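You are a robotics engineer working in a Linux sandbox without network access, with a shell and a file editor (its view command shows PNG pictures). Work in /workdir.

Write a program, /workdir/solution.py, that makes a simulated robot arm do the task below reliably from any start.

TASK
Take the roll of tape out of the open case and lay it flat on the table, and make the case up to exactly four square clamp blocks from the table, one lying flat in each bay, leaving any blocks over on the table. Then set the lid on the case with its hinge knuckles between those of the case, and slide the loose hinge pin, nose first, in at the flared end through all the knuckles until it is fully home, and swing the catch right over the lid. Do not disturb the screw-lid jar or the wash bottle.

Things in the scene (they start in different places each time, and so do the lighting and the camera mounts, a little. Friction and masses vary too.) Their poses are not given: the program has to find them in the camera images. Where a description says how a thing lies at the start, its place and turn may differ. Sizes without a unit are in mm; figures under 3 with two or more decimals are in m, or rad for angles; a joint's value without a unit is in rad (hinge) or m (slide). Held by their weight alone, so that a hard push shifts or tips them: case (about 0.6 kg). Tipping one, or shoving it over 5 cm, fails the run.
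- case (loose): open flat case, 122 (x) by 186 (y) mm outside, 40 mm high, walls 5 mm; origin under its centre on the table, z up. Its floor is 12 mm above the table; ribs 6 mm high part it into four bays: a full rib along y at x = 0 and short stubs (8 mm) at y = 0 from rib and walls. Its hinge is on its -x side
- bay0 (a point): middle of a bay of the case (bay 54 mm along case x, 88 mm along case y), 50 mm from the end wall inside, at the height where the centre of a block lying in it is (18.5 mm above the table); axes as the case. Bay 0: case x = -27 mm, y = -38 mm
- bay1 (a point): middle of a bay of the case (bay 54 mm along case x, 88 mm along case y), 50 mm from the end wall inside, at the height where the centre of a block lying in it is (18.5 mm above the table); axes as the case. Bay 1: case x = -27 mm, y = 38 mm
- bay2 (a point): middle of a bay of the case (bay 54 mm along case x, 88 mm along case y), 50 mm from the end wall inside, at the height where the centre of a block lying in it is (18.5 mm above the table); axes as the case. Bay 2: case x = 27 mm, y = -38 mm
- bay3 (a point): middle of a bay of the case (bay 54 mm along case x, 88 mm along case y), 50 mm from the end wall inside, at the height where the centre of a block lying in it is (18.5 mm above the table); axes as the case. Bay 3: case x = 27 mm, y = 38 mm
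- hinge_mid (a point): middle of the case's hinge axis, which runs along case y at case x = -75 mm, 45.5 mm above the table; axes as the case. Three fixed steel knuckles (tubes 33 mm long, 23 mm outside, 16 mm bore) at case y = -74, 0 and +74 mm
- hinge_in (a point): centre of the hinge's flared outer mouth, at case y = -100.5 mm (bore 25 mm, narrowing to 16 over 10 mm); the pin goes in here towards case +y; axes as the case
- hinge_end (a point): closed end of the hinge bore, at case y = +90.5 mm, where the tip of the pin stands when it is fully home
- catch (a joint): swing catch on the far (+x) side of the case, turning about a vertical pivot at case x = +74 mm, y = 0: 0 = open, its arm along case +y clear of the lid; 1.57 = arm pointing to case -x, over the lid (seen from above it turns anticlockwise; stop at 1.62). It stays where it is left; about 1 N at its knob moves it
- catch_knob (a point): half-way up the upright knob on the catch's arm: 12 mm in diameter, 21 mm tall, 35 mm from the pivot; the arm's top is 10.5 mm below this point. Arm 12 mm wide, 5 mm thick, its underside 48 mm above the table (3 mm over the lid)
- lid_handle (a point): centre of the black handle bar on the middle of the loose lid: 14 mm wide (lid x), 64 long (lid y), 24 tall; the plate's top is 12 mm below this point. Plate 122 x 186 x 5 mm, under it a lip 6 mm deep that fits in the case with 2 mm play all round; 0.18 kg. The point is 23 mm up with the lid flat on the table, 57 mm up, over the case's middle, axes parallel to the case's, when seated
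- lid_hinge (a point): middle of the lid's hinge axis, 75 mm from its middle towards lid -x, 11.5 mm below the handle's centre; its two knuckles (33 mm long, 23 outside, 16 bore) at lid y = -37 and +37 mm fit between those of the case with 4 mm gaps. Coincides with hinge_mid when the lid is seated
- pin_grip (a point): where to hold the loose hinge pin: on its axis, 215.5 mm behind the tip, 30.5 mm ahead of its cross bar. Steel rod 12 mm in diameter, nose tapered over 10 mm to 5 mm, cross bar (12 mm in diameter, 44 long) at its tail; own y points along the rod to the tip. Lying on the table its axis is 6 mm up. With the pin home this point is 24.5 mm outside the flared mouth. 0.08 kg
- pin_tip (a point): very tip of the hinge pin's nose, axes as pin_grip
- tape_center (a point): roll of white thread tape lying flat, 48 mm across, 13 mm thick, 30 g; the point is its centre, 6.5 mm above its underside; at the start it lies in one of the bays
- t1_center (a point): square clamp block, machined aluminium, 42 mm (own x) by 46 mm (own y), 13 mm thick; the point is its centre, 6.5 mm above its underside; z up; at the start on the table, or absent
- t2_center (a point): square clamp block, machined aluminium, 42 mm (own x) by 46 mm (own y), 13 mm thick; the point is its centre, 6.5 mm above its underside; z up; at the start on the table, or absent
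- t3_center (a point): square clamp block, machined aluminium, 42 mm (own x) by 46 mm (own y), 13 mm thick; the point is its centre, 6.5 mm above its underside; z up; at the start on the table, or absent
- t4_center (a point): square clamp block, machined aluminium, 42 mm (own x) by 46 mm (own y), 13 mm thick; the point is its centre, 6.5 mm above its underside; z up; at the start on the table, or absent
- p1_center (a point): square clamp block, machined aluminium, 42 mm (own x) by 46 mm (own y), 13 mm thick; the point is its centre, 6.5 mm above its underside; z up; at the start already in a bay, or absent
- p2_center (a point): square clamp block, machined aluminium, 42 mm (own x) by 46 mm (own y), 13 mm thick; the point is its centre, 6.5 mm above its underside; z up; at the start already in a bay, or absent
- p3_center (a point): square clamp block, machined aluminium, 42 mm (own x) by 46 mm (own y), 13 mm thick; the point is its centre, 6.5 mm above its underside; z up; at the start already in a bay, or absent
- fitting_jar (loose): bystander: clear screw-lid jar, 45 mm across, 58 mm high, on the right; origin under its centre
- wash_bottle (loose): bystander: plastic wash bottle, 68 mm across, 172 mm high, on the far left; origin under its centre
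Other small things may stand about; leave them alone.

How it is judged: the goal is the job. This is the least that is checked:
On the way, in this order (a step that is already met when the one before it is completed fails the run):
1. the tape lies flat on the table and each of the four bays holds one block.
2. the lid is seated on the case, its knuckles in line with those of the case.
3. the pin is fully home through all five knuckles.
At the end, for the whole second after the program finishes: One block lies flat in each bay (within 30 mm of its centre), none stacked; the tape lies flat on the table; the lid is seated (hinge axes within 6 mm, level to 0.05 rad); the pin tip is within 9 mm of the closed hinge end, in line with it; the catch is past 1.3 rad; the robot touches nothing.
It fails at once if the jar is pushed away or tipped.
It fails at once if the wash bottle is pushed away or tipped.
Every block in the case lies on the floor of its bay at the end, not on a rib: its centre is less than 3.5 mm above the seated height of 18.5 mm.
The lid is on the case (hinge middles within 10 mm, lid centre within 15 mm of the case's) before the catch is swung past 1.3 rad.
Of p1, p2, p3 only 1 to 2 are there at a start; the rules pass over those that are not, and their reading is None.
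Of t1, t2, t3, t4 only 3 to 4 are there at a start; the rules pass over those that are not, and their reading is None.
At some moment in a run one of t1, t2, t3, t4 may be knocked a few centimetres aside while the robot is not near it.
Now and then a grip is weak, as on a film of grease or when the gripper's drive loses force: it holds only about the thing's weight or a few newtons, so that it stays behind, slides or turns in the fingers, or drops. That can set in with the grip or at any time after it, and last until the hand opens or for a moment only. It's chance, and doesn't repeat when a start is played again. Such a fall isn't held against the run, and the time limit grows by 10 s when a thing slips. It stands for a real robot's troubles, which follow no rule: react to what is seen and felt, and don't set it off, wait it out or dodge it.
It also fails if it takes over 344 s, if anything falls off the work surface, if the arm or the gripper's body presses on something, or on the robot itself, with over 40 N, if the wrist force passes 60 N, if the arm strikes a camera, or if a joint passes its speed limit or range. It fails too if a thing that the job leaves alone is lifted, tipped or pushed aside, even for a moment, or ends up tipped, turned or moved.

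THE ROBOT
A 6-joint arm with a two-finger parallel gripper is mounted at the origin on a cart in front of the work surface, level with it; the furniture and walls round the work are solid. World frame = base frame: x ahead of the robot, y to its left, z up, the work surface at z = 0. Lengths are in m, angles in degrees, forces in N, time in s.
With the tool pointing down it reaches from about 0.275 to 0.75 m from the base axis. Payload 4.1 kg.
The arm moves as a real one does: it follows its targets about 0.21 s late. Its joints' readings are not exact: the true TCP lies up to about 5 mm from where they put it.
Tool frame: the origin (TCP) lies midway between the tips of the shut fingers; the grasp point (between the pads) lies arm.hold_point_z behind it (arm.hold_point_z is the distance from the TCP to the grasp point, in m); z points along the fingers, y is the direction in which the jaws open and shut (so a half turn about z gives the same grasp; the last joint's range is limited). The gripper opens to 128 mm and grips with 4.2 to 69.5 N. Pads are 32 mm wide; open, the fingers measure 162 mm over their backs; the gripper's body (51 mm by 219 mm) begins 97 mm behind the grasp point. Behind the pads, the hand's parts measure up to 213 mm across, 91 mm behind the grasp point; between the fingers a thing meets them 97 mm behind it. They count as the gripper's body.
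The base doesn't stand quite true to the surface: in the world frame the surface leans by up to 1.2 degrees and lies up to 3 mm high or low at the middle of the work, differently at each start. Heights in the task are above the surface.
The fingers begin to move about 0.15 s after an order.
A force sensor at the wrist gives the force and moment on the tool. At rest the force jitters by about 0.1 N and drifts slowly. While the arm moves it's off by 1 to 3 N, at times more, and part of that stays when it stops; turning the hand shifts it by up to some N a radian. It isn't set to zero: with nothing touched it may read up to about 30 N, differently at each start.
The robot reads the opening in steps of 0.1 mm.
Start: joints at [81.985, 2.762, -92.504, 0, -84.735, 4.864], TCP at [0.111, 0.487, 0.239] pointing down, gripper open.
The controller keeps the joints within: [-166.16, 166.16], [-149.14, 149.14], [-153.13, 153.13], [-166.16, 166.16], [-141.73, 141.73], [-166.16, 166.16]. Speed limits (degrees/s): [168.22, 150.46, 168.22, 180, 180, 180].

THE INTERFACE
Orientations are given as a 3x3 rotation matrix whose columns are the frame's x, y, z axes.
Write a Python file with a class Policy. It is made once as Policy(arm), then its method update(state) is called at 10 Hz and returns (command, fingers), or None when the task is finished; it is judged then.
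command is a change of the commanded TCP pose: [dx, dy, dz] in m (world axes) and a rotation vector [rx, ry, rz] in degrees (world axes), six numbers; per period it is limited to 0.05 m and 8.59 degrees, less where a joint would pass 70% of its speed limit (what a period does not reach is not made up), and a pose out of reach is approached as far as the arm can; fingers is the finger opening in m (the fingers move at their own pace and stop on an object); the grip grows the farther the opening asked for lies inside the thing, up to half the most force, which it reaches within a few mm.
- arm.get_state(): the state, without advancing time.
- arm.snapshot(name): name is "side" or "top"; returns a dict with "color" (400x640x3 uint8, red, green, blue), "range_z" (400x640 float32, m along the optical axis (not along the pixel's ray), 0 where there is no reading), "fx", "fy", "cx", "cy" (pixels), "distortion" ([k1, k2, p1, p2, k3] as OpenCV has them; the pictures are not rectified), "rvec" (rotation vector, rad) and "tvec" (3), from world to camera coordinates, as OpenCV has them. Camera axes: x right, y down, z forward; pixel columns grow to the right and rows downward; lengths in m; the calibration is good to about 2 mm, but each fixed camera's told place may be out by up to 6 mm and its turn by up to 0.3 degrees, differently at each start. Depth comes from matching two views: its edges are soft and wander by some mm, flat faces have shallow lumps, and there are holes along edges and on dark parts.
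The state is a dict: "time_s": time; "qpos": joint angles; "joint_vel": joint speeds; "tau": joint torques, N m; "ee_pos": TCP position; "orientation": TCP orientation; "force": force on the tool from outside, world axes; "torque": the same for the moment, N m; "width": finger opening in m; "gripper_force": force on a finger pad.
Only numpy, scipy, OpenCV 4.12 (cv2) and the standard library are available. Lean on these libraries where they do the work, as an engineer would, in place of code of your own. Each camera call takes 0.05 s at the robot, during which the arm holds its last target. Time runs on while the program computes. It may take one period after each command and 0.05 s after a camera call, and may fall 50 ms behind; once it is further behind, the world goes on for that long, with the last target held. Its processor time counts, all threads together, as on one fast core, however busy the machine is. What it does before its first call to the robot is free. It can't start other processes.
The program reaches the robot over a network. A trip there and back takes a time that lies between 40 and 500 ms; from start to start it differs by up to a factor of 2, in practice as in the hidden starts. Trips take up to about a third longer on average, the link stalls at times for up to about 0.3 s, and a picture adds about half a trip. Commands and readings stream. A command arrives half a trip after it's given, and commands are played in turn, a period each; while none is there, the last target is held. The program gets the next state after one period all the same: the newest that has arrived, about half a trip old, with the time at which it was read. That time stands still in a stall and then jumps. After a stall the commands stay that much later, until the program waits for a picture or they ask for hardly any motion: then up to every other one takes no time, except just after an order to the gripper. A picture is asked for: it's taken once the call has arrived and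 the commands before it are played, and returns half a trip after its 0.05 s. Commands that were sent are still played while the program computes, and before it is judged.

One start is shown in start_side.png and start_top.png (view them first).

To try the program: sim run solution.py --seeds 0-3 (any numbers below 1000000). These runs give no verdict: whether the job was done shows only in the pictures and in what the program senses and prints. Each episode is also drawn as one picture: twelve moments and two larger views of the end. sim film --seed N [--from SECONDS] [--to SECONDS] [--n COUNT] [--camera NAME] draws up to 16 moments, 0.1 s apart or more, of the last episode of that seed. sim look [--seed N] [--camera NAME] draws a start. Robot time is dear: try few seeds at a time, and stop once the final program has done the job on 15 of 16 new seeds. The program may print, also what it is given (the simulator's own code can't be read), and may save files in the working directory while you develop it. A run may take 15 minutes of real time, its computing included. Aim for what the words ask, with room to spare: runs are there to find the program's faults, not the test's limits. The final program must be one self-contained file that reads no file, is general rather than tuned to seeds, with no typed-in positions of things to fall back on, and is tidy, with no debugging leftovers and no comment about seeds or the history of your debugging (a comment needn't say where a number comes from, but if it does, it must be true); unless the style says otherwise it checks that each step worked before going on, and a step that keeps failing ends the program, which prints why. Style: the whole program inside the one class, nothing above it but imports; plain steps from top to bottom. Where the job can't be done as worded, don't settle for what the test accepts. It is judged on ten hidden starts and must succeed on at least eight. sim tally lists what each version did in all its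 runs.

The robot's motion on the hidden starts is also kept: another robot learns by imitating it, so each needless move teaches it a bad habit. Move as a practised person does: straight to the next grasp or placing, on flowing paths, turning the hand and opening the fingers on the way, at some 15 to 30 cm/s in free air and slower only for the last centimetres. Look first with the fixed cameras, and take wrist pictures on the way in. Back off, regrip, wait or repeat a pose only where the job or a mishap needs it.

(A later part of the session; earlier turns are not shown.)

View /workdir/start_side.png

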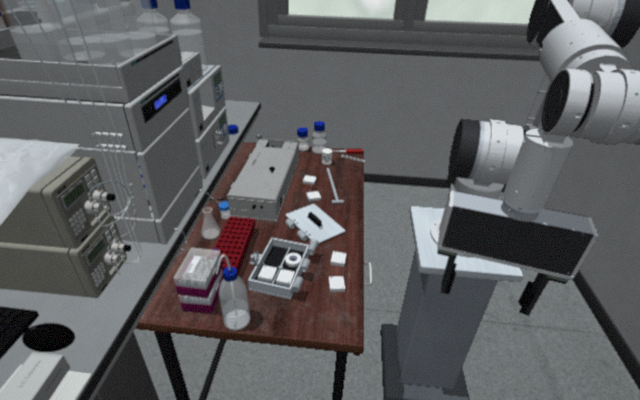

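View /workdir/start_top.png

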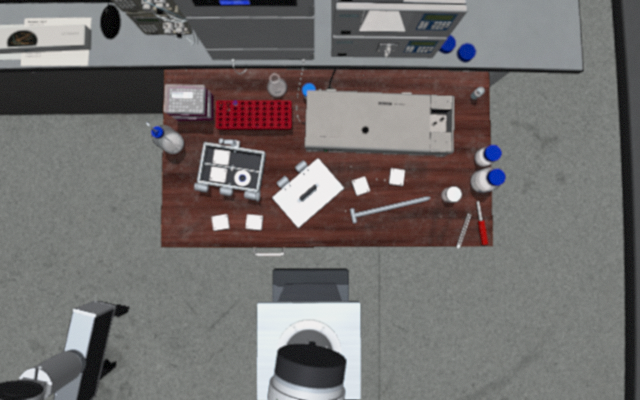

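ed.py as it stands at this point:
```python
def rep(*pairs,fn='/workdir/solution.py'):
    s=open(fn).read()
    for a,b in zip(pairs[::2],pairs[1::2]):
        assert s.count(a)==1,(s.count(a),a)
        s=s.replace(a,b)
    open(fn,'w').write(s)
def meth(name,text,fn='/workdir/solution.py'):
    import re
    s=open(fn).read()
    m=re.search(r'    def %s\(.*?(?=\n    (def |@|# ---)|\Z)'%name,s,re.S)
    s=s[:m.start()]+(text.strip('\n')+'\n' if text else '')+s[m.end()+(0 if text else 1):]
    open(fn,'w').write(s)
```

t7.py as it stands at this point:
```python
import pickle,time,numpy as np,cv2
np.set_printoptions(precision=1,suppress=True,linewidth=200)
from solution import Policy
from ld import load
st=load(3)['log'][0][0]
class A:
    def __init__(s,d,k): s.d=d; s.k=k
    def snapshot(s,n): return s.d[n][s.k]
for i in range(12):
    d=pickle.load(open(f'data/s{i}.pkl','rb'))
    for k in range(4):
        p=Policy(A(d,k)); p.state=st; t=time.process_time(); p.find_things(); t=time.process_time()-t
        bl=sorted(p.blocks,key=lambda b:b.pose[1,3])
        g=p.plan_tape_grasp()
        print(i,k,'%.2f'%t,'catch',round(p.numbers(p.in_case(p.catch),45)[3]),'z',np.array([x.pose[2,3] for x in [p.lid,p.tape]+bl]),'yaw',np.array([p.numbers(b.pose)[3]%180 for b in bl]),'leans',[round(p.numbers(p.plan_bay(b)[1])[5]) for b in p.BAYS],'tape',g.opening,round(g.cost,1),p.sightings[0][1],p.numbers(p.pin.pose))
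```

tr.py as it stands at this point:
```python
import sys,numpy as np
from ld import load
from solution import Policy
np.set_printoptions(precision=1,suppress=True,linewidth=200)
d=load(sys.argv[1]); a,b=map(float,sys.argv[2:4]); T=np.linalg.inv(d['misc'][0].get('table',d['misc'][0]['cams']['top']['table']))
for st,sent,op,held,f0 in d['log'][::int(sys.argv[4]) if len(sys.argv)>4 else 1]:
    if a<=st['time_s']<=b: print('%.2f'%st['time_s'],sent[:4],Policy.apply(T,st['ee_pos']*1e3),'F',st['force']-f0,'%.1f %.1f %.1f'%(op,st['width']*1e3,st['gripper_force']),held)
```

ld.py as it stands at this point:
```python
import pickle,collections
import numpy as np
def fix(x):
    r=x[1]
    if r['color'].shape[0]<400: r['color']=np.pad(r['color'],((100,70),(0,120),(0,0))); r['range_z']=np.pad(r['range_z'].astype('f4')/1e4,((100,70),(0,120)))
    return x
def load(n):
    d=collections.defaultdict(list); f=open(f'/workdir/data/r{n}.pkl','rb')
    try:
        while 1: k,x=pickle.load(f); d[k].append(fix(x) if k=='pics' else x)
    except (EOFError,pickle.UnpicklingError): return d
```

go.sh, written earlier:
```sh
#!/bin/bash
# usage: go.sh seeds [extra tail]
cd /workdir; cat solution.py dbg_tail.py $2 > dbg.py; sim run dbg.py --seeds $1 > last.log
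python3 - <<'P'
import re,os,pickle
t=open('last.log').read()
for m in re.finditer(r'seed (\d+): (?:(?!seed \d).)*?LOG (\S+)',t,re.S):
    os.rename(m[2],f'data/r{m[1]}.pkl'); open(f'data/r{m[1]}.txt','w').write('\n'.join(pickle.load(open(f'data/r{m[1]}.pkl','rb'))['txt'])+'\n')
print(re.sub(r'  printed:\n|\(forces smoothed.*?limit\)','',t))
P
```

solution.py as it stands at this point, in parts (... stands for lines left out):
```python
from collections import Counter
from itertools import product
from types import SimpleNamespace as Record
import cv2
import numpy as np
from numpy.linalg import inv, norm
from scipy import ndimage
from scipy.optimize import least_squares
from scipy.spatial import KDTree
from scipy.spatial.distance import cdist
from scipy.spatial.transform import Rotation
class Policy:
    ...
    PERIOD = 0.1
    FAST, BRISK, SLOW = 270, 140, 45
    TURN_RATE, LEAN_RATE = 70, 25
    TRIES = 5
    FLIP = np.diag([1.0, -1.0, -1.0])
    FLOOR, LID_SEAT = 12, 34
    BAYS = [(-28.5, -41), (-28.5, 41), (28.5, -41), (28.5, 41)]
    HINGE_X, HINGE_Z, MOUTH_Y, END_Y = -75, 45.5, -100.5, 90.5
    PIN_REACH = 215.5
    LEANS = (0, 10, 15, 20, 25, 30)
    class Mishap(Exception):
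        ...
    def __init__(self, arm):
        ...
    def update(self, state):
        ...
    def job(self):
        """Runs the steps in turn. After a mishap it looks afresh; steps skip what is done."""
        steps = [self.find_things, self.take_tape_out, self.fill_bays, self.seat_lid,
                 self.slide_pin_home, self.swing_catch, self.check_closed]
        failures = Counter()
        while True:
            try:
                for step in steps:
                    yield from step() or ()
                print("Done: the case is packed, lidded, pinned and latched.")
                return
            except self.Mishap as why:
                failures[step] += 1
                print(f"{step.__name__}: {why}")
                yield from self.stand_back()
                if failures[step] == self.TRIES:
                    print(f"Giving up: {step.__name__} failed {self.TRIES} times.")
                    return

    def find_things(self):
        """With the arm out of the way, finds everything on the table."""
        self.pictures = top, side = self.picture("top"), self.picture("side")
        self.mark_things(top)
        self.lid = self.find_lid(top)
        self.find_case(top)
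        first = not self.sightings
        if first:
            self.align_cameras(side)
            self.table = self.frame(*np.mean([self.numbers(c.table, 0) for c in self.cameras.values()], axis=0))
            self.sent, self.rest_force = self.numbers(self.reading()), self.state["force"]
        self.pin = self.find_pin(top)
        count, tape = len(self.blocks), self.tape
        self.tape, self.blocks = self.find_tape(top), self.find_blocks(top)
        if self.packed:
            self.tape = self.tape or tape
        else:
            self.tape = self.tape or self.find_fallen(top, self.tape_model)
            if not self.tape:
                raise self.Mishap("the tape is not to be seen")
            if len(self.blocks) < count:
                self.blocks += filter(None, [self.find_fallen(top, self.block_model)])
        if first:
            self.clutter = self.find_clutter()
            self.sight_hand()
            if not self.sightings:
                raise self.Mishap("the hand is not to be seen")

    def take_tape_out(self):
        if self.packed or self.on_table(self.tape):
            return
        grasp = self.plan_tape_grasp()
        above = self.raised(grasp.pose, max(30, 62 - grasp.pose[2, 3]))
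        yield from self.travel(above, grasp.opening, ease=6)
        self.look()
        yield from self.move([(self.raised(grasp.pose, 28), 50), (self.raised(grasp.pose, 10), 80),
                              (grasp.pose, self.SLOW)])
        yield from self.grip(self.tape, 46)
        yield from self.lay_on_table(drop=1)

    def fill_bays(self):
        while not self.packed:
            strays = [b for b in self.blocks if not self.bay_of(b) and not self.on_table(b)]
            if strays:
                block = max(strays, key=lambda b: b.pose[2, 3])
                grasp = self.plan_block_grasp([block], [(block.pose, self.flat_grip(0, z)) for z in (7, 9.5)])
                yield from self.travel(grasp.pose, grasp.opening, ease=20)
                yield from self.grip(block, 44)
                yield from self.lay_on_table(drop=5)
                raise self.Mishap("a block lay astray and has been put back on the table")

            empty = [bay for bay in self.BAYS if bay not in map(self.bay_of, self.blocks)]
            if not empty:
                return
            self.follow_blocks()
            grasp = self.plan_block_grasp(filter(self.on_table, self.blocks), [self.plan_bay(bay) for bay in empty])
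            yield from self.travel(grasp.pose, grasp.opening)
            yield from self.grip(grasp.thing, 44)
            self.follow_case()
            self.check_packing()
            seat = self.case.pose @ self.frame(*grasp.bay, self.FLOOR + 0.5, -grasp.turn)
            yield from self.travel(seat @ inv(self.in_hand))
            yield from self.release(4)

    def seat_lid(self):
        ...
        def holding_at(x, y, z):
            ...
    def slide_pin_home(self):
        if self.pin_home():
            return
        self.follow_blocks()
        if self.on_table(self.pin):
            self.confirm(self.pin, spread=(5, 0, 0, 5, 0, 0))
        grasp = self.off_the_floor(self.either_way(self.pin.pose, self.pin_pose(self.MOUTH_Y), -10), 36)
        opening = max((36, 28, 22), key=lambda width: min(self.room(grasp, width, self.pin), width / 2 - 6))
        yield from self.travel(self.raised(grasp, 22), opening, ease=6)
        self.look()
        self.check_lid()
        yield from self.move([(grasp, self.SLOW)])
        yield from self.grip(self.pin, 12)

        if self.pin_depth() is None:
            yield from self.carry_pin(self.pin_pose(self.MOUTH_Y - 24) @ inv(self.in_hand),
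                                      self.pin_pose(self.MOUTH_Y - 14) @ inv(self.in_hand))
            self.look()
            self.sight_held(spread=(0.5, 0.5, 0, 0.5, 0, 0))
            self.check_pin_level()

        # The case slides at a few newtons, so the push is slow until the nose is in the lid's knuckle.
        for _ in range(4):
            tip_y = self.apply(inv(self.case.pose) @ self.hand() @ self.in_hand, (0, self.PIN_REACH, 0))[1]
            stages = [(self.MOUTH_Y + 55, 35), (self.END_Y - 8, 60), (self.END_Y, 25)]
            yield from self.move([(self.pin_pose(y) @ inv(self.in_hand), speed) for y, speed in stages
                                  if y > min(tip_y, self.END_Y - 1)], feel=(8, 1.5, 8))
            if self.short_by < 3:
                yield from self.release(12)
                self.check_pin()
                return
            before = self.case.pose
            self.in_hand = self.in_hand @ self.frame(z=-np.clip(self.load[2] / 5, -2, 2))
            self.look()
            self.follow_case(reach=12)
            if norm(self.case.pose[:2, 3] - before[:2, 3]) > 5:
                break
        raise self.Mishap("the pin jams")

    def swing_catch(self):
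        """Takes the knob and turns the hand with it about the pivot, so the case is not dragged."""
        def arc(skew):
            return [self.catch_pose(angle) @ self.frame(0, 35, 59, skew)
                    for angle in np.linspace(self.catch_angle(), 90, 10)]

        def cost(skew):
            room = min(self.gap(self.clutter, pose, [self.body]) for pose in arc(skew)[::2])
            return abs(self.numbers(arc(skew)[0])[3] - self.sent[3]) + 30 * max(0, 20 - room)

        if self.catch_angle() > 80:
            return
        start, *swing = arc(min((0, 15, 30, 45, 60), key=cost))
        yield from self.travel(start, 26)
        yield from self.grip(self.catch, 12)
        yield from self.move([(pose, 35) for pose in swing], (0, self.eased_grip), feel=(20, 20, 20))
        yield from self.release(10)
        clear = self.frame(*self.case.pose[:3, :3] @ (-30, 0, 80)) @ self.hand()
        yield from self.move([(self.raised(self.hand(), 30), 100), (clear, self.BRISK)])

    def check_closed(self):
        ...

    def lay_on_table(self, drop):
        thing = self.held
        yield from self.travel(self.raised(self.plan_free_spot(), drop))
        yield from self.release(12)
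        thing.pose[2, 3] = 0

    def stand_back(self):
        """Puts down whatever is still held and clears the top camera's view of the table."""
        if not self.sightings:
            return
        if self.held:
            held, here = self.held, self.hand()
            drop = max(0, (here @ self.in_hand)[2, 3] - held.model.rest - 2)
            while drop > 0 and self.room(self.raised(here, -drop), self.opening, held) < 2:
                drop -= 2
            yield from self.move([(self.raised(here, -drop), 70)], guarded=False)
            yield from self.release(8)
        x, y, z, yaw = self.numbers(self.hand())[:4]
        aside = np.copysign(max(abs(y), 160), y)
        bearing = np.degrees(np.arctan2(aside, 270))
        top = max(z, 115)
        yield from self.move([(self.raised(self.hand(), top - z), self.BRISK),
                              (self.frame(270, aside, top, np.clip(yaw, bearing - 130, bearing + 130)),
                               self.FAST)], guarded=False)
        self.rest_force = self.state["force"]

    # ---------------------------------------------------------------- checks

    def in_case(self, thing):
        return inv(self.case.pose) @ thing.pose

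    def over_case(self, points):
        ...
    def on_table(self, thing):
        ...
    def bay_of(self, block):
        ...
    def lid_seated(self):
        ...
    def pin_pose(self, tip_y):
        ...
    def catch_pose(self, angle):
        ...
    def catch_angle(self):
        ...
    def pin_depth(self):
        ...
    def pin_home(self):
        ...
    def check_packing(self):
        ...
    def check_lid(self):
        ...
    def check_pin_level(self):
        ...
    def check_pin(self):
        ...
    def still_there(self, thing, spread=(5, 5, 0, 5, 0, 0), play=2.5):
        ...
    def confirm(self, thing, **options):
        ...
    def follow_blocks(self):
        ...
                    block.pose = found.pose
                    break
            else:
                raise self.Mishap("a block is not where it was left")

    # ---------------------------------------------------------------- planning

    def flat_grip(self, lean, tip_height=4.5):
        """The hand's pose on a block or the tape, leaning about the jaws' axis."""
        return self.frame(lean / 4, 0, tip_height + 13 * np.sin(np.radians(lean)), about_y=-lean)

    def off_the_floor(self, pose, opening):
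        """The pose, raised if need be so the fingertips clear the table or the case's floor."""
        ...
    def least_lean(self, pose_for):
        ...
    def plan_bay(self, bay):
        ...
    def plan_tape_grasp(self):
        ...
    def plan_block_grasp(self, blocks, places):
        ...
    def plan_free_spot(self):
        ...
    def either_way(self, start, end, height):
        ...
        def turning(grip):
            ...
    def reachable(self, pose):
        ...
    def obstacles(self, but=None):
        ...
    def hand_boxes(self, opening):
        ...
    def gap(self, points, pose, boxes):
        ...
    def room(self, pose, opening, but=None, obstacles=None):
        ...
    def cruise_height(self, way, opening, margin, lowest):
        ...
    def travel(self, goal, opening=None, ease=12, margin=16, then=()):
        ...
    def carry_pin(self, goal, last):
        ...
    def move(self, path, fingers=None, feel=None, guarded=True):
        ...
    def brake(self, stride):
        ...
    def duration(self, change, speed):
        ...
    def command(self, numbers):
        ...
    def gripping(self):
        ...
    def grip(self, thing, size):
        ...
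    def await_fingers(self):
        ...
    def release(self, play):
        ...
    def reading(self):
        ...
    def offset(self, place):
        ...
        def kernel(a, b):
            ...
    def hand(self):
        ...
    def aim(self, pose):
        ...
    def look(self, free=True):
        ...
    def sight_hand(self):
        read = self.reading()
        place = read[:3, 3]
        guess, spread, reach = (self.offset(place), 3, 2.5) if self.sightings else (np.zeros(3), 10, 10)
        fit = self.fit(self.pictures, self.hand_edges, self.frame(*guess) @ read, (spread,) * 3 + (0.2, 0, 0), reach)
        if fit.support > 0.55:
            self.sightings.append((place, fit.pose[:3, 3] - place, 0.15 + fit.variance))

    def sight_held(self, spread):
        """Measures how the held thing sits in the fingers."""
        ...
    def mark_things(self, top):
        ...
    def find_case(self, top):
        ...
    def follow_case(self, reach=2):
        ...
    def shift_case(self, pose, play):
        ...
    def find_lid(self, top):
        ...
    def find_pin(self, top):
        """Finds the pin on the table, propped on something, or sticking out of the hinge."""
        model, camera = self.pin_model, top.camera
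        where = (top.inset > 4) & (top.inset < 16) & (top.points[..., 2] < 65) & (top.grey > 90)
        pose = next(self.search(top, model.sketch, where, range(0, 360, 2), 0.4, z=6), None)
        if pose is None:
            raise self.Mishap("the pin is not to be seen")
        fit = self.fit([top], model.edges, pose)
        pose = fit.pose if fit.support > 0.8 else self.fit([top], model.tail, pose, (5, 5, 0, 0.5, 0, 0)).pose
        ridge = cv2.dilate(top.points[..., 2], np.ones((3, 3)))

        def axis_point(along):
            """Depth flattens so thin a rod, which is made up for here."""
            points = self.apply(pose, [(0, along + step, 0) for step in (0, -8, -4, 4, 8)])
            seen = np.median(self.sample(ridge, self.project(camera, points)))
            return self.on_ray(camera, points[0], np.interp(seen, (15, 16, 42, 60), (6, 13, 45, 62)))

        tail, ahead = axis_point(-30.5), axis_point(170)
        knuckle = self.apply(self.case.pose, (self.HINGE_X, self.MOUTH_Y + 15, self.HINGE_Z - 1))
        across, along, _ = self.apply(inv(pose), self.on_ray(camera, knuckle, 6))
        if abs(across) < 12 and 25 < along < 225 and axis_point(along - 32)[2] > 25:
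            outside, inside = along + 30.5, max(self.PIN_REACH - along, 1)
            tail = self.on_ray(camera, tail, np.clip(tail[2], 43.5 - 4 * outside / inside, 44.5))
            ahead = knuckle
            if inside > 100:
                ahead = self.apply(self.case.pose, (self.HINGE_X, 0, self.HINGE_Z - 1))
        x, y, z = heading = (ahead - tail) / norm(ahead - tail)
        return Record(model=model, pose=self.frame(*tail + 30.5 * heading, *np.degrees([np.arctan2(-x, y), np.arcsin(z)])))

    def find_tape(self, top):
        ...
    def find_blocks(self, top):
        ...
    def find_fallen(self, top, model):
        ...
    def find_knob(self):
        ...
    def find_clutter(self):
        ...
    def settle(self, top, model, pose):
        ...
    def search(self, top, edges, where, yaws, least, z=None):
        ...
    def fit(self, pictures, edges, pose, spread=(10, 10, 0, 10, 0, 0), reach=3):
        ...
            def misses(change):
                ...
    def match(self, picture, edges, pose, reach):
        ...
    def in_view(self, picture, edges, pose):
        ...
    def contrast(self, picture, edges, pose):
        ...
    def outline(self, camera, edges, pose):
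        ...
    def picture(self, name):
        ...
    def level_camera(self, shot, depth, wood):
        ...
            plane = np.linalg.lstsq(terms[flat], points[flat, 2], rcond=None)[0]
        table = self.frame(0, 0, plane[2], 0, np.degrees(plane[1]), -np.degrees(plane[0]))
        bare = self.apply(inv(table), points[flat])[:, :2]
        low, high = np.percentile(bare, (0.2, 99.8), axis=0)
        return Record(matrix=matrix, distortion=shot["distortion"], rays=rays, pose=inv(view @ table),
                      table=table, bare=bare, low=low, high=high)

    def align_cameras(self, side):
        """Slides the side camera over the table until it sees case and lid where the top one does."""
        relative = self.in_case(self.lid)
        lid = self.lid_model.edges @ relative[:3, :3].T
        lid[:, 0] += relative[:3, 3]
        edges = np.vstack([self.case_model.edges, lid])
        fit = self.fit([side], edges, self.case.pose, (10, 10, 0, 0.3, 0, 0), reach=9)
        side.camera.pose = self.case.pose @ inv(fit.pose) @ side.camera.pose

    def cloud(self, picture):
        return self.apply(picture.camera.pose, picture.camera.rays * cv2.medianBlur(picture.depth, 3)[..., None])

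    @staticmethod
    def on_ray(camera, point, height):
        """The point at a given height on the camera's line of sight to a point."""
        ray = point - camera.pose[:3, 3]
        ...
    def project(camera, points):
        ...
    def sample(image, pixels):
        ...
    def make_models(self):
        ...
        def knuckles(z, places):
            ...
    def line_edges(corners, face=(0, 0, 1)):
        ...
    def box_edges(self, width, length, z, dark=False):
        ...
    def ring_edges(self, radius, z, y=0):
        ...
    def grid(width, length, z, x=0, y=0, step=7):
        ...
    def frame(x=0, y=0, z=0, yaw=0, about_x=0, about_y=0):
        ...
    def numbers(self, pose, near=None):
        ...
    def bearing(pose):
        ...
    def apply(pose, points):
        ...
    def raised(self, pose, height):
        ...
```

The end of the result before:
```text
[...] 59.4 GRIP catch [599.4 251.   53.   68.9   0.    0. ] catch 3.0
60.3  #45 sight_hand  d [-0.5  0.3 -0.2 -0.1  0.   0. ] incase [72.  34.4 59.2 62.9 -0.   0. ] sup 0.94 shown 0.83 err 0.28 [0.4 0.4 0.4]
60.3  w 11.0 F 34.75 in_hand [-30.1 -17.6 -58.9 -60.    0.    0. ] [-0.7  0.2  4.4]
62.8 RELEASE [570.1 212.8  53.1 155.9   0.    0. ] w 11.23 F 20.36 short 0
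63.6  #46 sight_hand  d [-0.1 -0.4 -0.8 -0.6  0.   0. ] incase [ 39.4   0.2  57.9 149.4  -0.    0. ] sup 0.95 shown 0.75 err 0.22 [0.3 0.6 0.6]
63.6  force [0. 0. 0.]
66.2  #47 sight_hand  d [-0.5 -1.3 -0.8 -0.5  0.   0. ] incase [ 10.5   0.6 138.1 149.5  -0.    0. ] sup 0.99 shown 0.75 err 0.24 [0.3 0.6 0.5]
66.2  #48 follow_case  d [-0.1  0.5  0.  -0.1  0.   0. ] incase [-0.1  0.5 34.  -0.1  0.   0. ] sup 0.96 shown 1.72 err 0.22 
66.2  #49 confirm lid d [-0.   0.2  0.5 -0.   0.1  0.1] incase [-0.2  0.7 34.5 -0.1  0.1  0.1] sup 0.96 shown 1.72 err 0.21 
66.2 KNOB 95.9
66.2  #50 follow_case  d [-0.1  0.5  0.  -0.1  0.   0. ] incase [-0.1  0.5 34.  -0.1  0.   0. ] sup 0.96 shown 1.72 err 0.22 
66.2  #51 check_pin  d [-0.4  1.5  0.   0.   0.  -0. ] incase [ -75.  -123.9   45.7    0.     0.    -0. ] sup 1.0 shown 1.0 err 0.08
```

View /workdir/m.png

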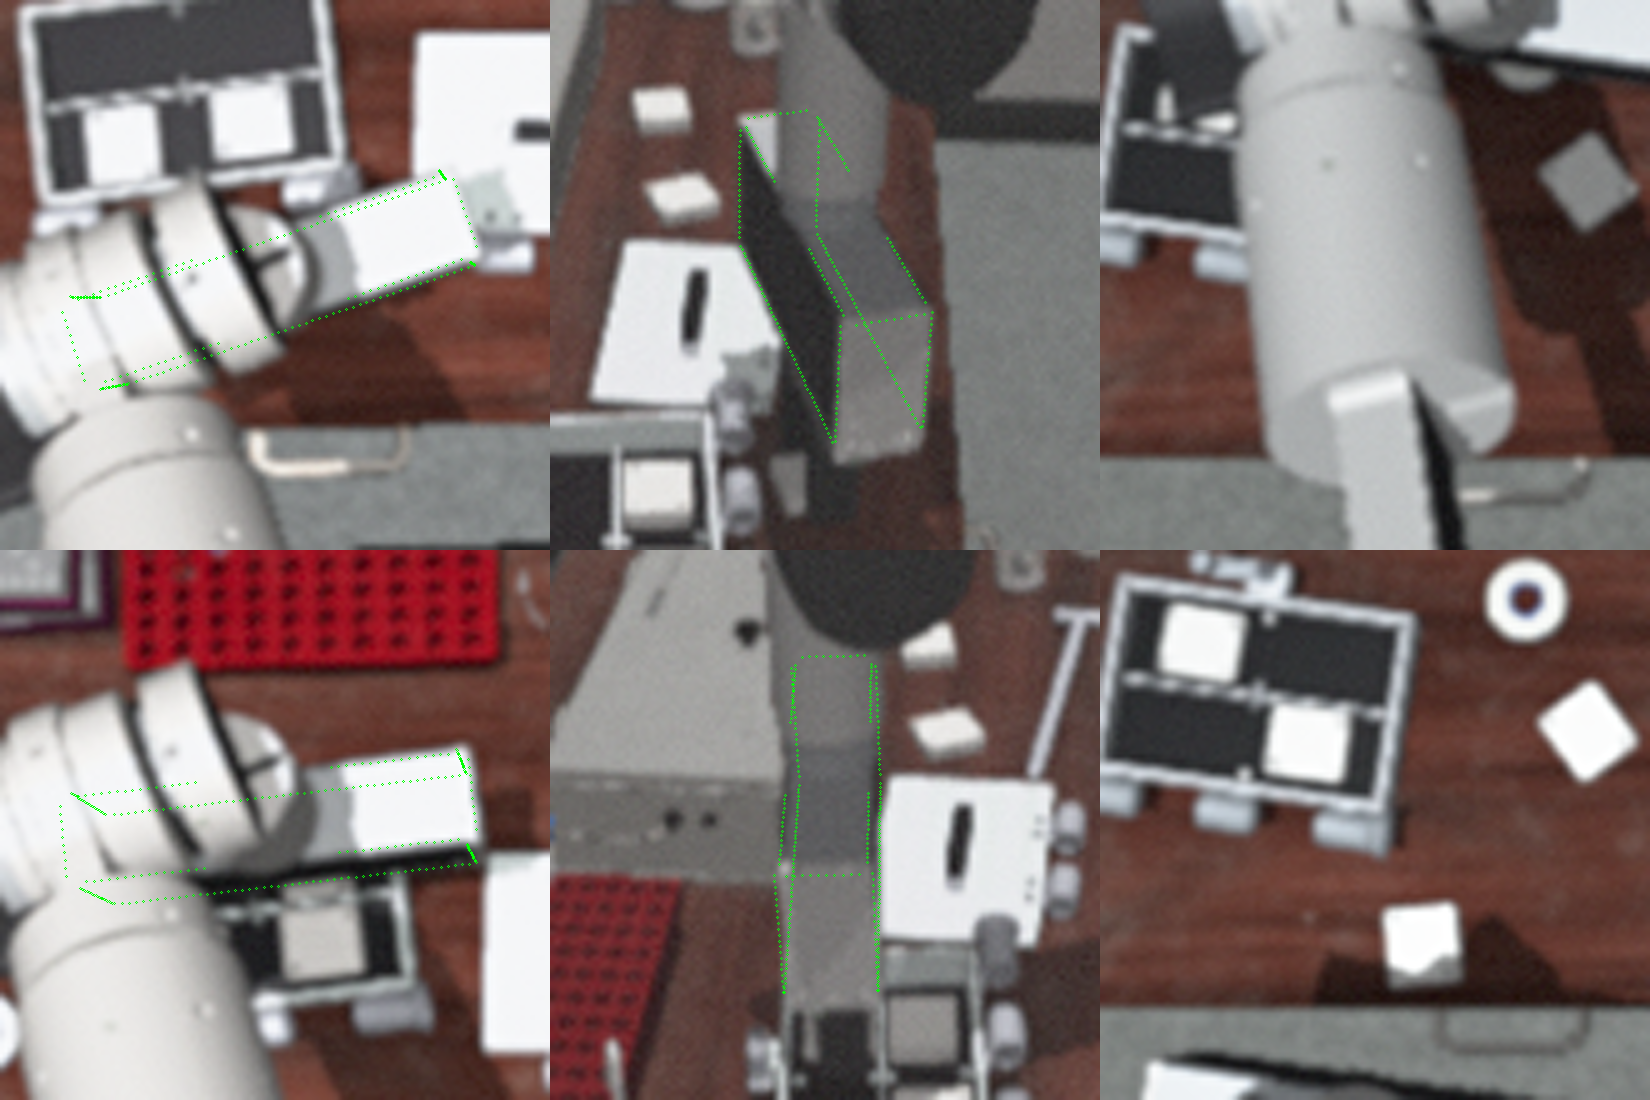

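```bash
cd /workdir && python3 - <<'P'
from ed import *
meth('find_things','''
    def find_things(self):
        """With the arm out of the way, finds everything on the table."""
        self.pictures = top, side = self.picture("top"), self.picture("side")
        self.mark_things(top)
        self.lid = self.find_lid(top)
        self.find_case(top)
        self.pin = self.find_pin(top)
        count, tape = len(self.blocks), self.tape
        self.tape, self.blocks = self.find_tape(top), self.find_blocks(top)
        if self.packed:
            self.tape = self.tape or tape
        else:
            self.tape = self.tape or self.find_fallen(top, self.tape_model)
            if not self.tape:
                raise self.Mishap("the tape is not to be seen")
            if len(self.blocks) < count:
                self.blocks += filter(None, [self.find_fallen(top, self.block_model)])
        if self.sightings:
            return

        self.align_cameras(side)
        self.clutter = self.find_clutter()
        self.table = self.frame(*np.mean([self.numbers(c.table, 0) for c in self.cameras.values()], axis=0))
        self.sent, self.rest_force = self.numbers(self.reading()), self.state["force"]
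        self.sight_hand()
        if not self.sightings:
            raise self.Mishap("the hand is not to be seen")
''')
meth('align_cameras','''
    def align_cameras(self, side):
        """Slides, then tilts, the side camera until it sees things where the top one does."""
        edges = []
        for thing in (self.case, self.lid, *filter(self.on_table, self.blocks)):
            pose = self.in_case(thing)
            edges.append(thing.model.edges @ pose[:3, :3].T + np.outer((1, 0, 0), pose[:3, 3]))
        for spread, reach in (((10, 10, 0, 0.3, 0, 0), 9), ((10, 10, 5, 0.3, 0.4, 0.2), 2)):
            fit = self.fit([side], np.vstack(edges), self.case.pose, spread, reach)
            side.camera.pose = self.case.pose @ inv(fit.pose) @ side.camera.pose
''')
meth('stand_back','''
    def stand_back(self):
        """Puts down whatever is still held and clears the top camera's view of the table."""
        if not self.sightings:
            return
        if self.held and not self.short_by:
            here, thing = self.hand(), self.hand() @ self.in_hand
            floor = self.FLOOR * self.over_case(thing[:3, 3])
            drop = max(0, min(thing[2, 3] - self.held.model.rest, here[2, 3]) - floor - 6)
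            while drop >= 2 and self.room(self.raised(here, -drop), self.opening, self.held) < 4:
                drop -= 2
            yield from self.move([(self.raised(here, -drop), 70)], (0, self.eased_grip), guarded=False)
        if self.held:
            yield from self.release(8)
        x, y, z, yaw = self.numbers(self.hand())[:4]
        top = max(z, 115)
        aside = self.frame(260, np.copysign(max(abs(y), 180), y), top, np.clip(yaw, -25, 25))
        yield from self.move([(self.raised(self.hand(), top - z), self.BRISK), (aside, self.FAST)], guarded=False)
        self.rest_force = self.state["force"]
''')
s=open('solution.py').read()
a=s.index("        if self.pin_depth() is None:\n            yield from self.carry_pin"); b=s.index("    def swing_catch")
s=s[:a]+'''        wary = self.pin_depth() is not None
        if not wary:
            yield from self.carry_pin(self.pin_pose(self.MOUTH_Y - 24) @ inv(self.in_hand),
                                      self.pin_pose(self.MOUTH_Y - 14) @ inv(self.in_hand))
            self.look()
            self.sight_held(spread=(0.5, 0.5, 0, 0.5, 0, 0))
            self.check_pin_level()

        # The case slides at a few newtons, so the push is slow until the nose is in the lid's knuckle.
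        # After any trouble the pin goes in only a short way before the case is checked again.
        for _ in range(6):
            tip_y = self.apply(inv(self.case.pose) @ self.hand() @ self.in_hand, (0, self.PIN_REACH, 0))[1]
            start, end = (tip_y - 4, min(tip_y + 14, self.END_Y)) if wary else (tip_y, self.END_Y)
            stages = [(start, 35), (self.MOUTH_Y + 55, 35), (self.END_Y - 8, 60), (self.END_Y, 25)]
            yield from self.move([(self.pin_pose(np.clip(y, start, end)) @ inv(self.in_hand), speed)
                                  for y, speed in stages], feel=(8, 8 if wary else 1.5, 8))
            if end - self.short_by > self.END_Y - 3:
                yield from self.release(12)
                self.check_pin()
                return
            before, wary = self.case.pose, self.short_by > 0
            self.in_hand = self.in_hand @ self.frame(z=-np.clip(self.load[2] / 5, -2, 2))
            self.look()
            self.follow_case(reach=12)
            if norm(self.case.pose[:2, 3] - before[:2, 3]) > 5:
                break
        yield from self.release(12)
        raise self.Mishap("the pin jams")

'''+s[b:]
open('solution.py','w').write(s)
rep('''        fit = self.fit(self.pictures, self.hand_edges, self.frame(*guess) @ read, (spread,) * 3 + (0.2, 0, 0), reach)
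        if fit.support > 0.55:
            self.sightings.append((place, fit.pose[:3, 3] - place, 0.15 + fit.variance))
''','''        fit = self.fit(self.pictures, self.hand_edges, self.frame(*guess) @ read, (spread,) * 3 + (0.2, 0, 0), reach)
        if fit.support > 0.55:
            # A fit that misses many edges, or disagrees with the joints about the yaw, counts for less.
            doubt = ((1 - fit.support) / 0.2) ** 4 + (self.numbers(inv(read) @ fit.pose, 0)[3] / 1.2) ** 4
            self.sightings.append((place, fit.pose[:3, 3] - place, 0.15 + fit.variance + doubt))
''',
'self.FLOOR + 0.5, -grasp.turn','self.FLOOR + 1.5, -grasp.turn','lay_on_table(drop=1)','lay_on_table(drop=1.5)','tip_height=4.5','tip_height=4',
'''            seen = np.median(self.sample(ridge, self.project(camera, points)))
''','''            seen = np.median(self.sample(ridge, self.project(camera, points)))
''',
'''        ridge = cv2.dilate(top.points[..., 2], np.ones((3, 3)))
''','''        ridge = cv2.dilate(top.points[..., 2], np.ones((3, 3)))
        ridge[ndimage.binary_dilation(ridge > 100, iterations=3)] = 0  # Where hidden, it is taken to lie flat.
''')
P
OMP_NUM_THREADS=1 python3 t7.py | awk 'NR%4==1' | cut -c1-220
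mk(){ (echo "PLAN=$1"; cat inj0.py) > inj.py; }
mk "{'pin':[('drop',.9,1.6),('indrop',15,110)],'catch':[('drop',.6,1.6)]}"; ./go.sh 16-18 inj.py
```

```text
0 0 1.83 catch 10 z [ 0. 12.  0. 12. 12.  0.  0.] yaw [140.9 168.5 169.1  41.3  31.6] leans [0, 0, 0, 0] tape 62 -6.5 [ 6.8 -0.6  2.5] [ 546.2 -407.6    6.     0.1    0.     0. ]
1 0 1.72 catch 13 z [ 0. 12.  0.  0.  0. 12.  0.] yaw [ 4.2 26.1 29.   9.8 31.8] leans [0, 0, 0, 0] tape 58 -5.0 [-3.2  5.7  3.2] [ 493.7 -184.4    6.  -182.5    0.     0. ]
2 0 1.58 catch 11 z [ 0. 12.  0.  0. 12.  0. 12.  0.] yaw [  8.5 166.5 170.6 169.6 170.5 120.7] leans [0, 0, 0, -25] tape 62 -5.6 [ 7.1 -1.4  0.4] [ 374.7 -399.7    6.   -11.9    0.     0. ]
3 0 1.80 catch 11 z [ 0. 12.  0.  0.  0. 12.  0.] yaw [177.2  16.1  15.4   1.2 171.2] leans [0, 0, 0, 0] tape 62 -6.1 [ 0.1 -5.4  5.6] [ 445.9 -353.6    6.     4.7    0.     0. ]
4 0 1.73 catch 3 z [ 0. 12.  0.  0.  0. 12. 12.] yaw [142.5 122.9  45.  170.9 171.7] leans [0, 0, 0, 0] tape 58 -3.5 [-0.4  0.8  0.3] [ 362.  -275.6    6.   -14.6    0.     0. ]
5 0 1.31 catch 9 z [ 0. 12.  0.  0.  0.  0. 12.] yaw [137.7  67.5  96.4 115.1 173.7] leans [0, 0, 0, 0] tape 58 -5.0 [ 2.9 -1.   1.4] [ 422.  -174.6    6.  -164.5    0.     0. ]
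6 0 1.48 catch 10 z [ 0. 12.  0.  0.  0. 12.] yaw [ 49.7 111.3  87.4 177.5] leans [0, 0, 0, 0] tape 58 -5.0 [ 0.4 -5.3  4.5] [ 425.7 -341.7    6.    -2.2    0.     0. ]
7 0 1.53 catch 2 z [ 0. 12.  0.  0.  0. 12.  0. 12.] yaw [ 16.2 164.5   1.5 176.  166.7 175.1] leans [0, 0, 0, -20] tape 58 -5.0 [ 1.3 -1.   1.6] [ 427.1 -342.7    6.    -7.     0.     0. ]
8 0 1.52 catch 3 z [ 0. 12.  0.  0.  0. 12.  0.] yaw [ 11.  114.1 107.2   4.8  97.6] leans [0, 0, 0, 0] tape 58 -5.0 [ 2.1 -0.3  2.6] [ 420.7 -347.4    6.    -8.     0.     0. ]
9 0 1.44 catch 11 z [ 0. 12.  0.  0.  0. 12.] yaw [ 81.9 101.8  12.3   3.8] leans [0, 0, 0, 0] tape 58 -5.0 [10.3  1.2 -0.6] [ 517.1 -386.2    6.    41.9    0.     0. ]
10 0 1.50 catch 13 z [ 0. 12.  0.  0. 12.  0.] yaw [ 67.  106.8 174.3 114.7] leans [0, 0, 0, 0] tape 55 -3.5 [ 2.7 -0.8  1.6] [ 411.7 -331.2    6.    -7.3    0.     0. ]
11 0 1.76 catch 7 z [ 0. 12.  0.  0. 12. 12.  0.] yaw [164.1 167.4 171.2 170.8 158.3] leans [0, 0, 0, 0] tape 58 -5.0 [-6.3 -2.1  1.5] [ 428.1 -360.5    6.    -6.4    0.     0. ]
seed 16: ran (90.67 s, 1.17 s of it while the program computed)
  peaks : {'wrist_N': 11.01, 'joint_speed': 0.57}
    LOG data/run_0.016930.pkl
    slide_pin_home: the pin slipped out of the fingers
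      at 49.325
    slide_pin_home: the pin jams
      at 62.5333
    Done: the case is packed, lidded, pinned and latched.
seed 17: ran (92.56 s, 1.07 s of it while the program computed)
  peaks : {'wrist_N': 13.37, 'joint_speed': 0.47}
    LOG data/run_0.004847.pkl
    slide_pin_home: the pin slipped out of the fingers
      at 44.3083
    slide_pin_home: the pin jams
      at 61.6333
    Done: the case is packed, lidded, pinned and latched.
seed 18: ran (85.86 s, 1.29 s of it while the program computed)
  peaks : {'wrist_N': 9.67, 'joint_speed': 0.69}
    LOG data/run_0.000500.pkl
    fill_bays: a block is not where it was left
      at 10.35
    slide_pin_home: the pin slipped out of the fingers
      at 46.3333
    slide_pin_home: the pin slipped out of the fingers
      at 59.5
    Done: the case is packed, lidded, pinned and latched.
seed 16 drawn, picture: /workdir/pics/film_42_16.png
seed 17 drawn, picture: /workdir/pics/film_42_17.png
seed 18 drawn, picture: /workdir/pics/film_42_18.png
3 run
```

```bash
cd /workdir && for n in 16 17 18; do grep -v "sight_hand\|still_there\|FOUND block\|FOUND tape\|  force" data/r$n.txt | sed -n '/indrop/,$p' | cut -c1-150; echo; done; python3 tr.py 16 58.6 62; python3 - <<'P'
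from ld import load
import numpy as np
np.set_printoptions(precision=0,suppress=True)
for n in(16,17,18):
    L=[x[0] for x in load(n)['log']]; v=np.array([abs(s['joint_vel']) for s in L]); q=np.array([s['qpos'] for s in L]); print(n,v.max(0),[L[i]['time_s'] for i in v.argmax(0)],q.min(0),q.max(0))
P
```

View /workdir/pics/film_42_16.png

```text

58.8 INJECT indrop 100.1
60.8  #50 follow_case  d [ 8.2 16.5  0.  -2.2  0.   0. ] incase [ 8.2 16.5 34.  -2.2  0.   0. ] sup 0.96 shown 1.73 err 0.19 
60.8 RELEASE [460.9  56.2  38.7 -92.5   0.   -0.1] w 3.98 F 0.0 short 65.91
61.6 MISHAP the pin jams
63.7 KNOB 2.23
63.7 FOUND case [551.2 261.9   0.   -4.9   0.    0. ] [0. 0. 0. 0. 0. 0.]
63.7 FOUND lid [551.1 261.9  34.3  -5.   -0.3  -0. ] [-0.  -0.  34.3 -0.  -0.3 -0. ]
63.7 FOUND pin [455.   48.2  39.1  -6.    2.3   0. ] [ -77.4 -221.2   39.1   -1.     2.3    0. ]
67.7  #54 follow_case  d [-0.  0.  0.  0.  0.  0.] incase [-0.  0. 34.  0.  0.  0.] sup 0.97 shown 1.8 err 0.21 
68.8 GRIP pin [459.7  46.2  26.2 -96.    0.    2.3] catch 2.23
69.6  w 11.35 F 34.69 in_hand [-0.   0.   9.9 90.   0.  -0. ] [-0.8 -0.9  1. ]
71.8  #58 follow_case  d [ 0.2 -0.   0.   0.1  0.   0. ] incase [ 0.2 -0.  34.   0.1  0.   0. ] sup 0.97 shown 1.73 err 0.21 
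74.6  #60 follow_case  d [1.8 2.3 0.  0.9 0.  0. ] incase [ 1.8  2.3 34.   0.9  0.   0. ] sup 0.94 shown 1.6 err 0.2 
76.7  #62 follow_case  d [0.4 0.1 0.  0.3 0.  0. ] incase [ 0.4  0.1 34.   0.3  0.   0. ] sup 0.98 shown 1.5 err 0.17 
78.8  #64 follow_case  d [1.  0.6 0.  1.  0.  0. ] incase [ 1.   0.6 34.   1.   0.   0. ] sup 0.93 shown 1.47 err 0.23 
80.2 RELEASE [473.9 142.3  34.3 -94.   -0.    0. ] w 11.35 F 34.7 short 0
81.0  #66 follow_case  d [1.  0.6 0.  0.9 0.  0. ] incase [ 1.   0.6 34.   0.9  0.   0. ] sup 0.93 shown 1.46 err 0.22 
81.0  #67 check_pin  d [ 1.5 -1.2  0.   0.   0.   0. ] incase [ -73.8 -126.4   45.4   -0.     0.     0. ] sup 1.0 shown 0.62 err 0.16 
84.2 GRIP catch [632.3 292.5  55.3  28.2   0.    0. ] catch 2.23
85.0  w 10.88 F 34.75 in_hand [-17.5 -30.  -59.1 -30.    0.    0. ] [-0.9  1.6  6. ]
85.6 INJECT drop 0.62
87.8 RELEASE [596.3 260.   55.3 116.    0.    0. ] w 11.23 F 23.26 short 0
91.1  #71 follow_case  d [-0.3 -0.4  0.   0.5  0.   0. ] incase [-0.3 -0.4 34.   0.5  0.   0. ] sup 0.88 shown 1.55 err 0.22 
91.1 KNOB 86.05
91.1  #73 follow_case  d [-0.3 -0.4  0.   0.5  0.   0. ] incase [-0.3 -0.4 34.   0.5  0.   0. ] sup 0.88 shown 1.55 err 0.22 
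91.1  #74 check_pin  d [-2.   0.8  0.   0.   0.   0. ] incase [ -75.9 -125.6   45.4   -0.     0.     0. ] sup 1.0 shown 1.0 err 0.19 

58.5 INJECT indrop 16.34
59.5 MISHAP the pin slipped out of the fingers
61.3 KNOB 2.08
61.3 FOUND case [520.  283.9   0.   -8.6   0.    0. ] [0. 0. 0. 0. 0. 0.]
61.3 FOUND lid [519.5 284.5  34.   -8.6   0.    0.3] [-0.5  0.6 34.   0.1  0.   0.3]
61.3 FOUND pin [396.1 -10.6  10.1  -9.9   7.7   0. ] [ -78.2 -309.7   10.1   -1.2    7.7   -0. ]
65.1  #54 follow_case  d [-0.5  0.5  0.   0.1  0.   0. ] incase [-0.5  0.5 34.   0.1  0.   0. ] sup 0.97 shown 2.0 err 0.14 
66.2 GRIP pin [393.4 -13.3   3.9  80.1  -0.   -7.7] catch 2.08
67.2  w 11.35 F 34.74 in_hand [ -0.9   0.    6.4 -90.    0.    0. ] [0.4 0.3 6.8]
70.2  #58 follow_case  d [-0.5  0.6  0.   0.1  0.   0. ] incase [-0.5  0.6 34.   0.1  0.   0. ] sup 0.97 shown 1.98 err 0.15 
74.6 RELEASE [423.8 168.9  38.6  81.4  -0.    0. ] w 11.35 F 34.74 short 0
75.4  #60 follow_case  d [-0.4  0.6  0.   0.1  0.   0. ] incase [-0.4  0.6 34.   0.1  0.   0. ] sup 0.9 shown 1.49 err 0.2 
75.4  #61 check_pin  d [ 0.4  0.7  0.   0.   0.  -0. ] incase [ -74.7 -124.3   45.3    0.     0.    -0. ] sup 1.0 shown 0.73 err 0.09 
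77.7 GRIP catch [593.7 305.1  58.3  53.4   0.    0. ] catch 2.08
78.5  w 10.88 F 34.75 in_hand [-30.2 -18.  -59.3 -60.    0.    0. ] [-1.  -2.2  2. ]
79.6 INJECT drop 1.11
81.2 RELEASE [555.4 275.3  58.2 141.4   0.    0. ] w 11.23 F 22.6 short 0
84.4  #65 follow_case  d [-0.3 -0.   0.   0.2  0.   0. ] incase [-0.3 -0.  34.   0.2  0.   0. ] sup 0.8 shown 1.67 err 0.27 
84.4 KNOB 89.28
84.4  #67 follow_case  d [-0.3 -0.   0.   0.2  0.   0. ] incase [-0.3 -0.  34.   0.2  0.   0. ] sup 0.8 shown 1.67 err 0.27 
84.4  #68 check_pin  d [ 0.1 -0.4  0.   0.   0.  -0. ] incase [ -74.6 -124.7   45.3    0.     0.    -0. ] sup 1.0 shown 1.0 err 0.12 

58.60 [406.6 -28.8  36.1 -91.9] [445.3 -25.5  37.4] F [-0.3  0.5 -0.5] 4.0 11.3 34.7 pin
58.70 [405.1 -26.1  36.1 -92.9] [435.4 -28.7  37.5] F [-0.7  1.1 -0.9] 4.0 11.3 34.7 pin
58.80 [405.  -24.1  36.2 -93.1] [425.6 -30.6  37.5] F [-0.3  0.7 -0.9] 4.0 11.3 34.7 pin
58.90 [405.  -23.2  36.2 -93.1] [417.2 -31.1  37.7] F [-0.5  0.8 -0.9] 4.0 11.3 34.7 pin
58.98 [405.  -23.1  36.2 -93.1] [412.1 -30.6  37.9] F [-0.5  0.5 -1.4] 4.0 11.3 34.7 pin
59.09 [405.  -23.1  36.2 -93.1] [408.3 -28.6  38.1] F [-0.1  0.8 -0.7] 4.0 11.3 34.7 pin
59.19 [404.8 -23.2  35.9 -93.1] [406.9 -26.5  38. ] F [ 0.  -0.   0.2] 4.0 11.3 34.7 pin
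59.88 [404.7 -23.   36.  -93. ] [404.8 -23.2  35.8] F [ 0.1 -0.   0.1] 4.0 11.3 34.7 pin
59.98 [404.5 -22.   36.1 -93. ] [404.8 -23.2  35.8] F [0.1 0.1 0.1] 4.0 11.3 34.7 pin
60.08 [404.4 -20.   36.3 -92.9] [404.8 -23.1  35.8] F [ 0.  0. -0.] 4.0 11.3 34.7 pin
60.17 [404.4 -17.1  36.4 -92.9] [404.7 -23.1  35.7] F [ 0.   0.  -0.2] 4.0 11.3 34.7 pin
60.28 [404.5 -13.7  36.5 -92.8] [404.7 -22.9  35.8] F [-0.1 -0.1  0. ] 4.0 11.3 34.7 pin
60.38 [404.7 -10.2  36.5 -92.8] [404.7 -22.2  36. ] F [ 0.3 -0.1  0.1] 4.0 11.3 34.7 pin
60.48 [404.9  -6.7  36.5 -92.8] [404.7 -20.9  36.2] F [ 0.2 -0.   0.3] 4.0 11.3 34.7 pin
60.58 [405.1  -3.3  36.5 -92.8] [404.8 -18.6  36.4] F [-0.1 -0.2 -0. ] 4.0 11.3 34.7 pin
60.67 [405.2   0.2  36.6 -92.8] [404.7 -15.9  36.6] F [-0.1 -0.1  0.1] 4.0 11.3 34.7 pin
60.78 [405.4   3.7  36.6 -92.8] [404.7 -12.   36.6] F [-0.1  0.   0.2] 4.0 11.3 34.7 pin
60.88 [404.7  -8.6  36.6 -92.8] [404.7  -8.6  36.6] F [-0.3 -2.6 -0.2] 4.0 11.3 34.7 pin
60.98 [404.6  -8.5  36.7 -92.8] [404.6  -5.3  36.6] F [-0.9 -1.7 -0.3] 23.3 11.3 34.7 
61.95 [404.7  -8.4  37.  -92.8] [404.6  -8.5  36.7] F [ 0.1 -0.  -0.8] 23.3 11.3 34.7 
16 [ 46.  39.  50.   1.  17. 103.] [66.5, 82.5167, 82.7083, 36.125, 13.7167, 64.3333] [ -34.  -25. -135.   -1.  -85.  -93.] [ 82.  36. -73.   0. -55. 123.]
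17 [36. 35. 36.  6. 17. 85.] [65.65, 48.6583, 8.9083, 70.4083, 29.75, 43.1] [ -28.  -25. -131.    0.  -85. -101.] [ 82.  39. -67.   3. -54. 115.]
18 [ 58.  41.  49.  14.  19. 123.] [63.2417, 14.9083, 77.0083, 63.45, 15.3083, 63.2417] [ -40.  -27. -134.   -0.  -85. -111.] [ 82.  34. -75.  10. -53. 132.]
```

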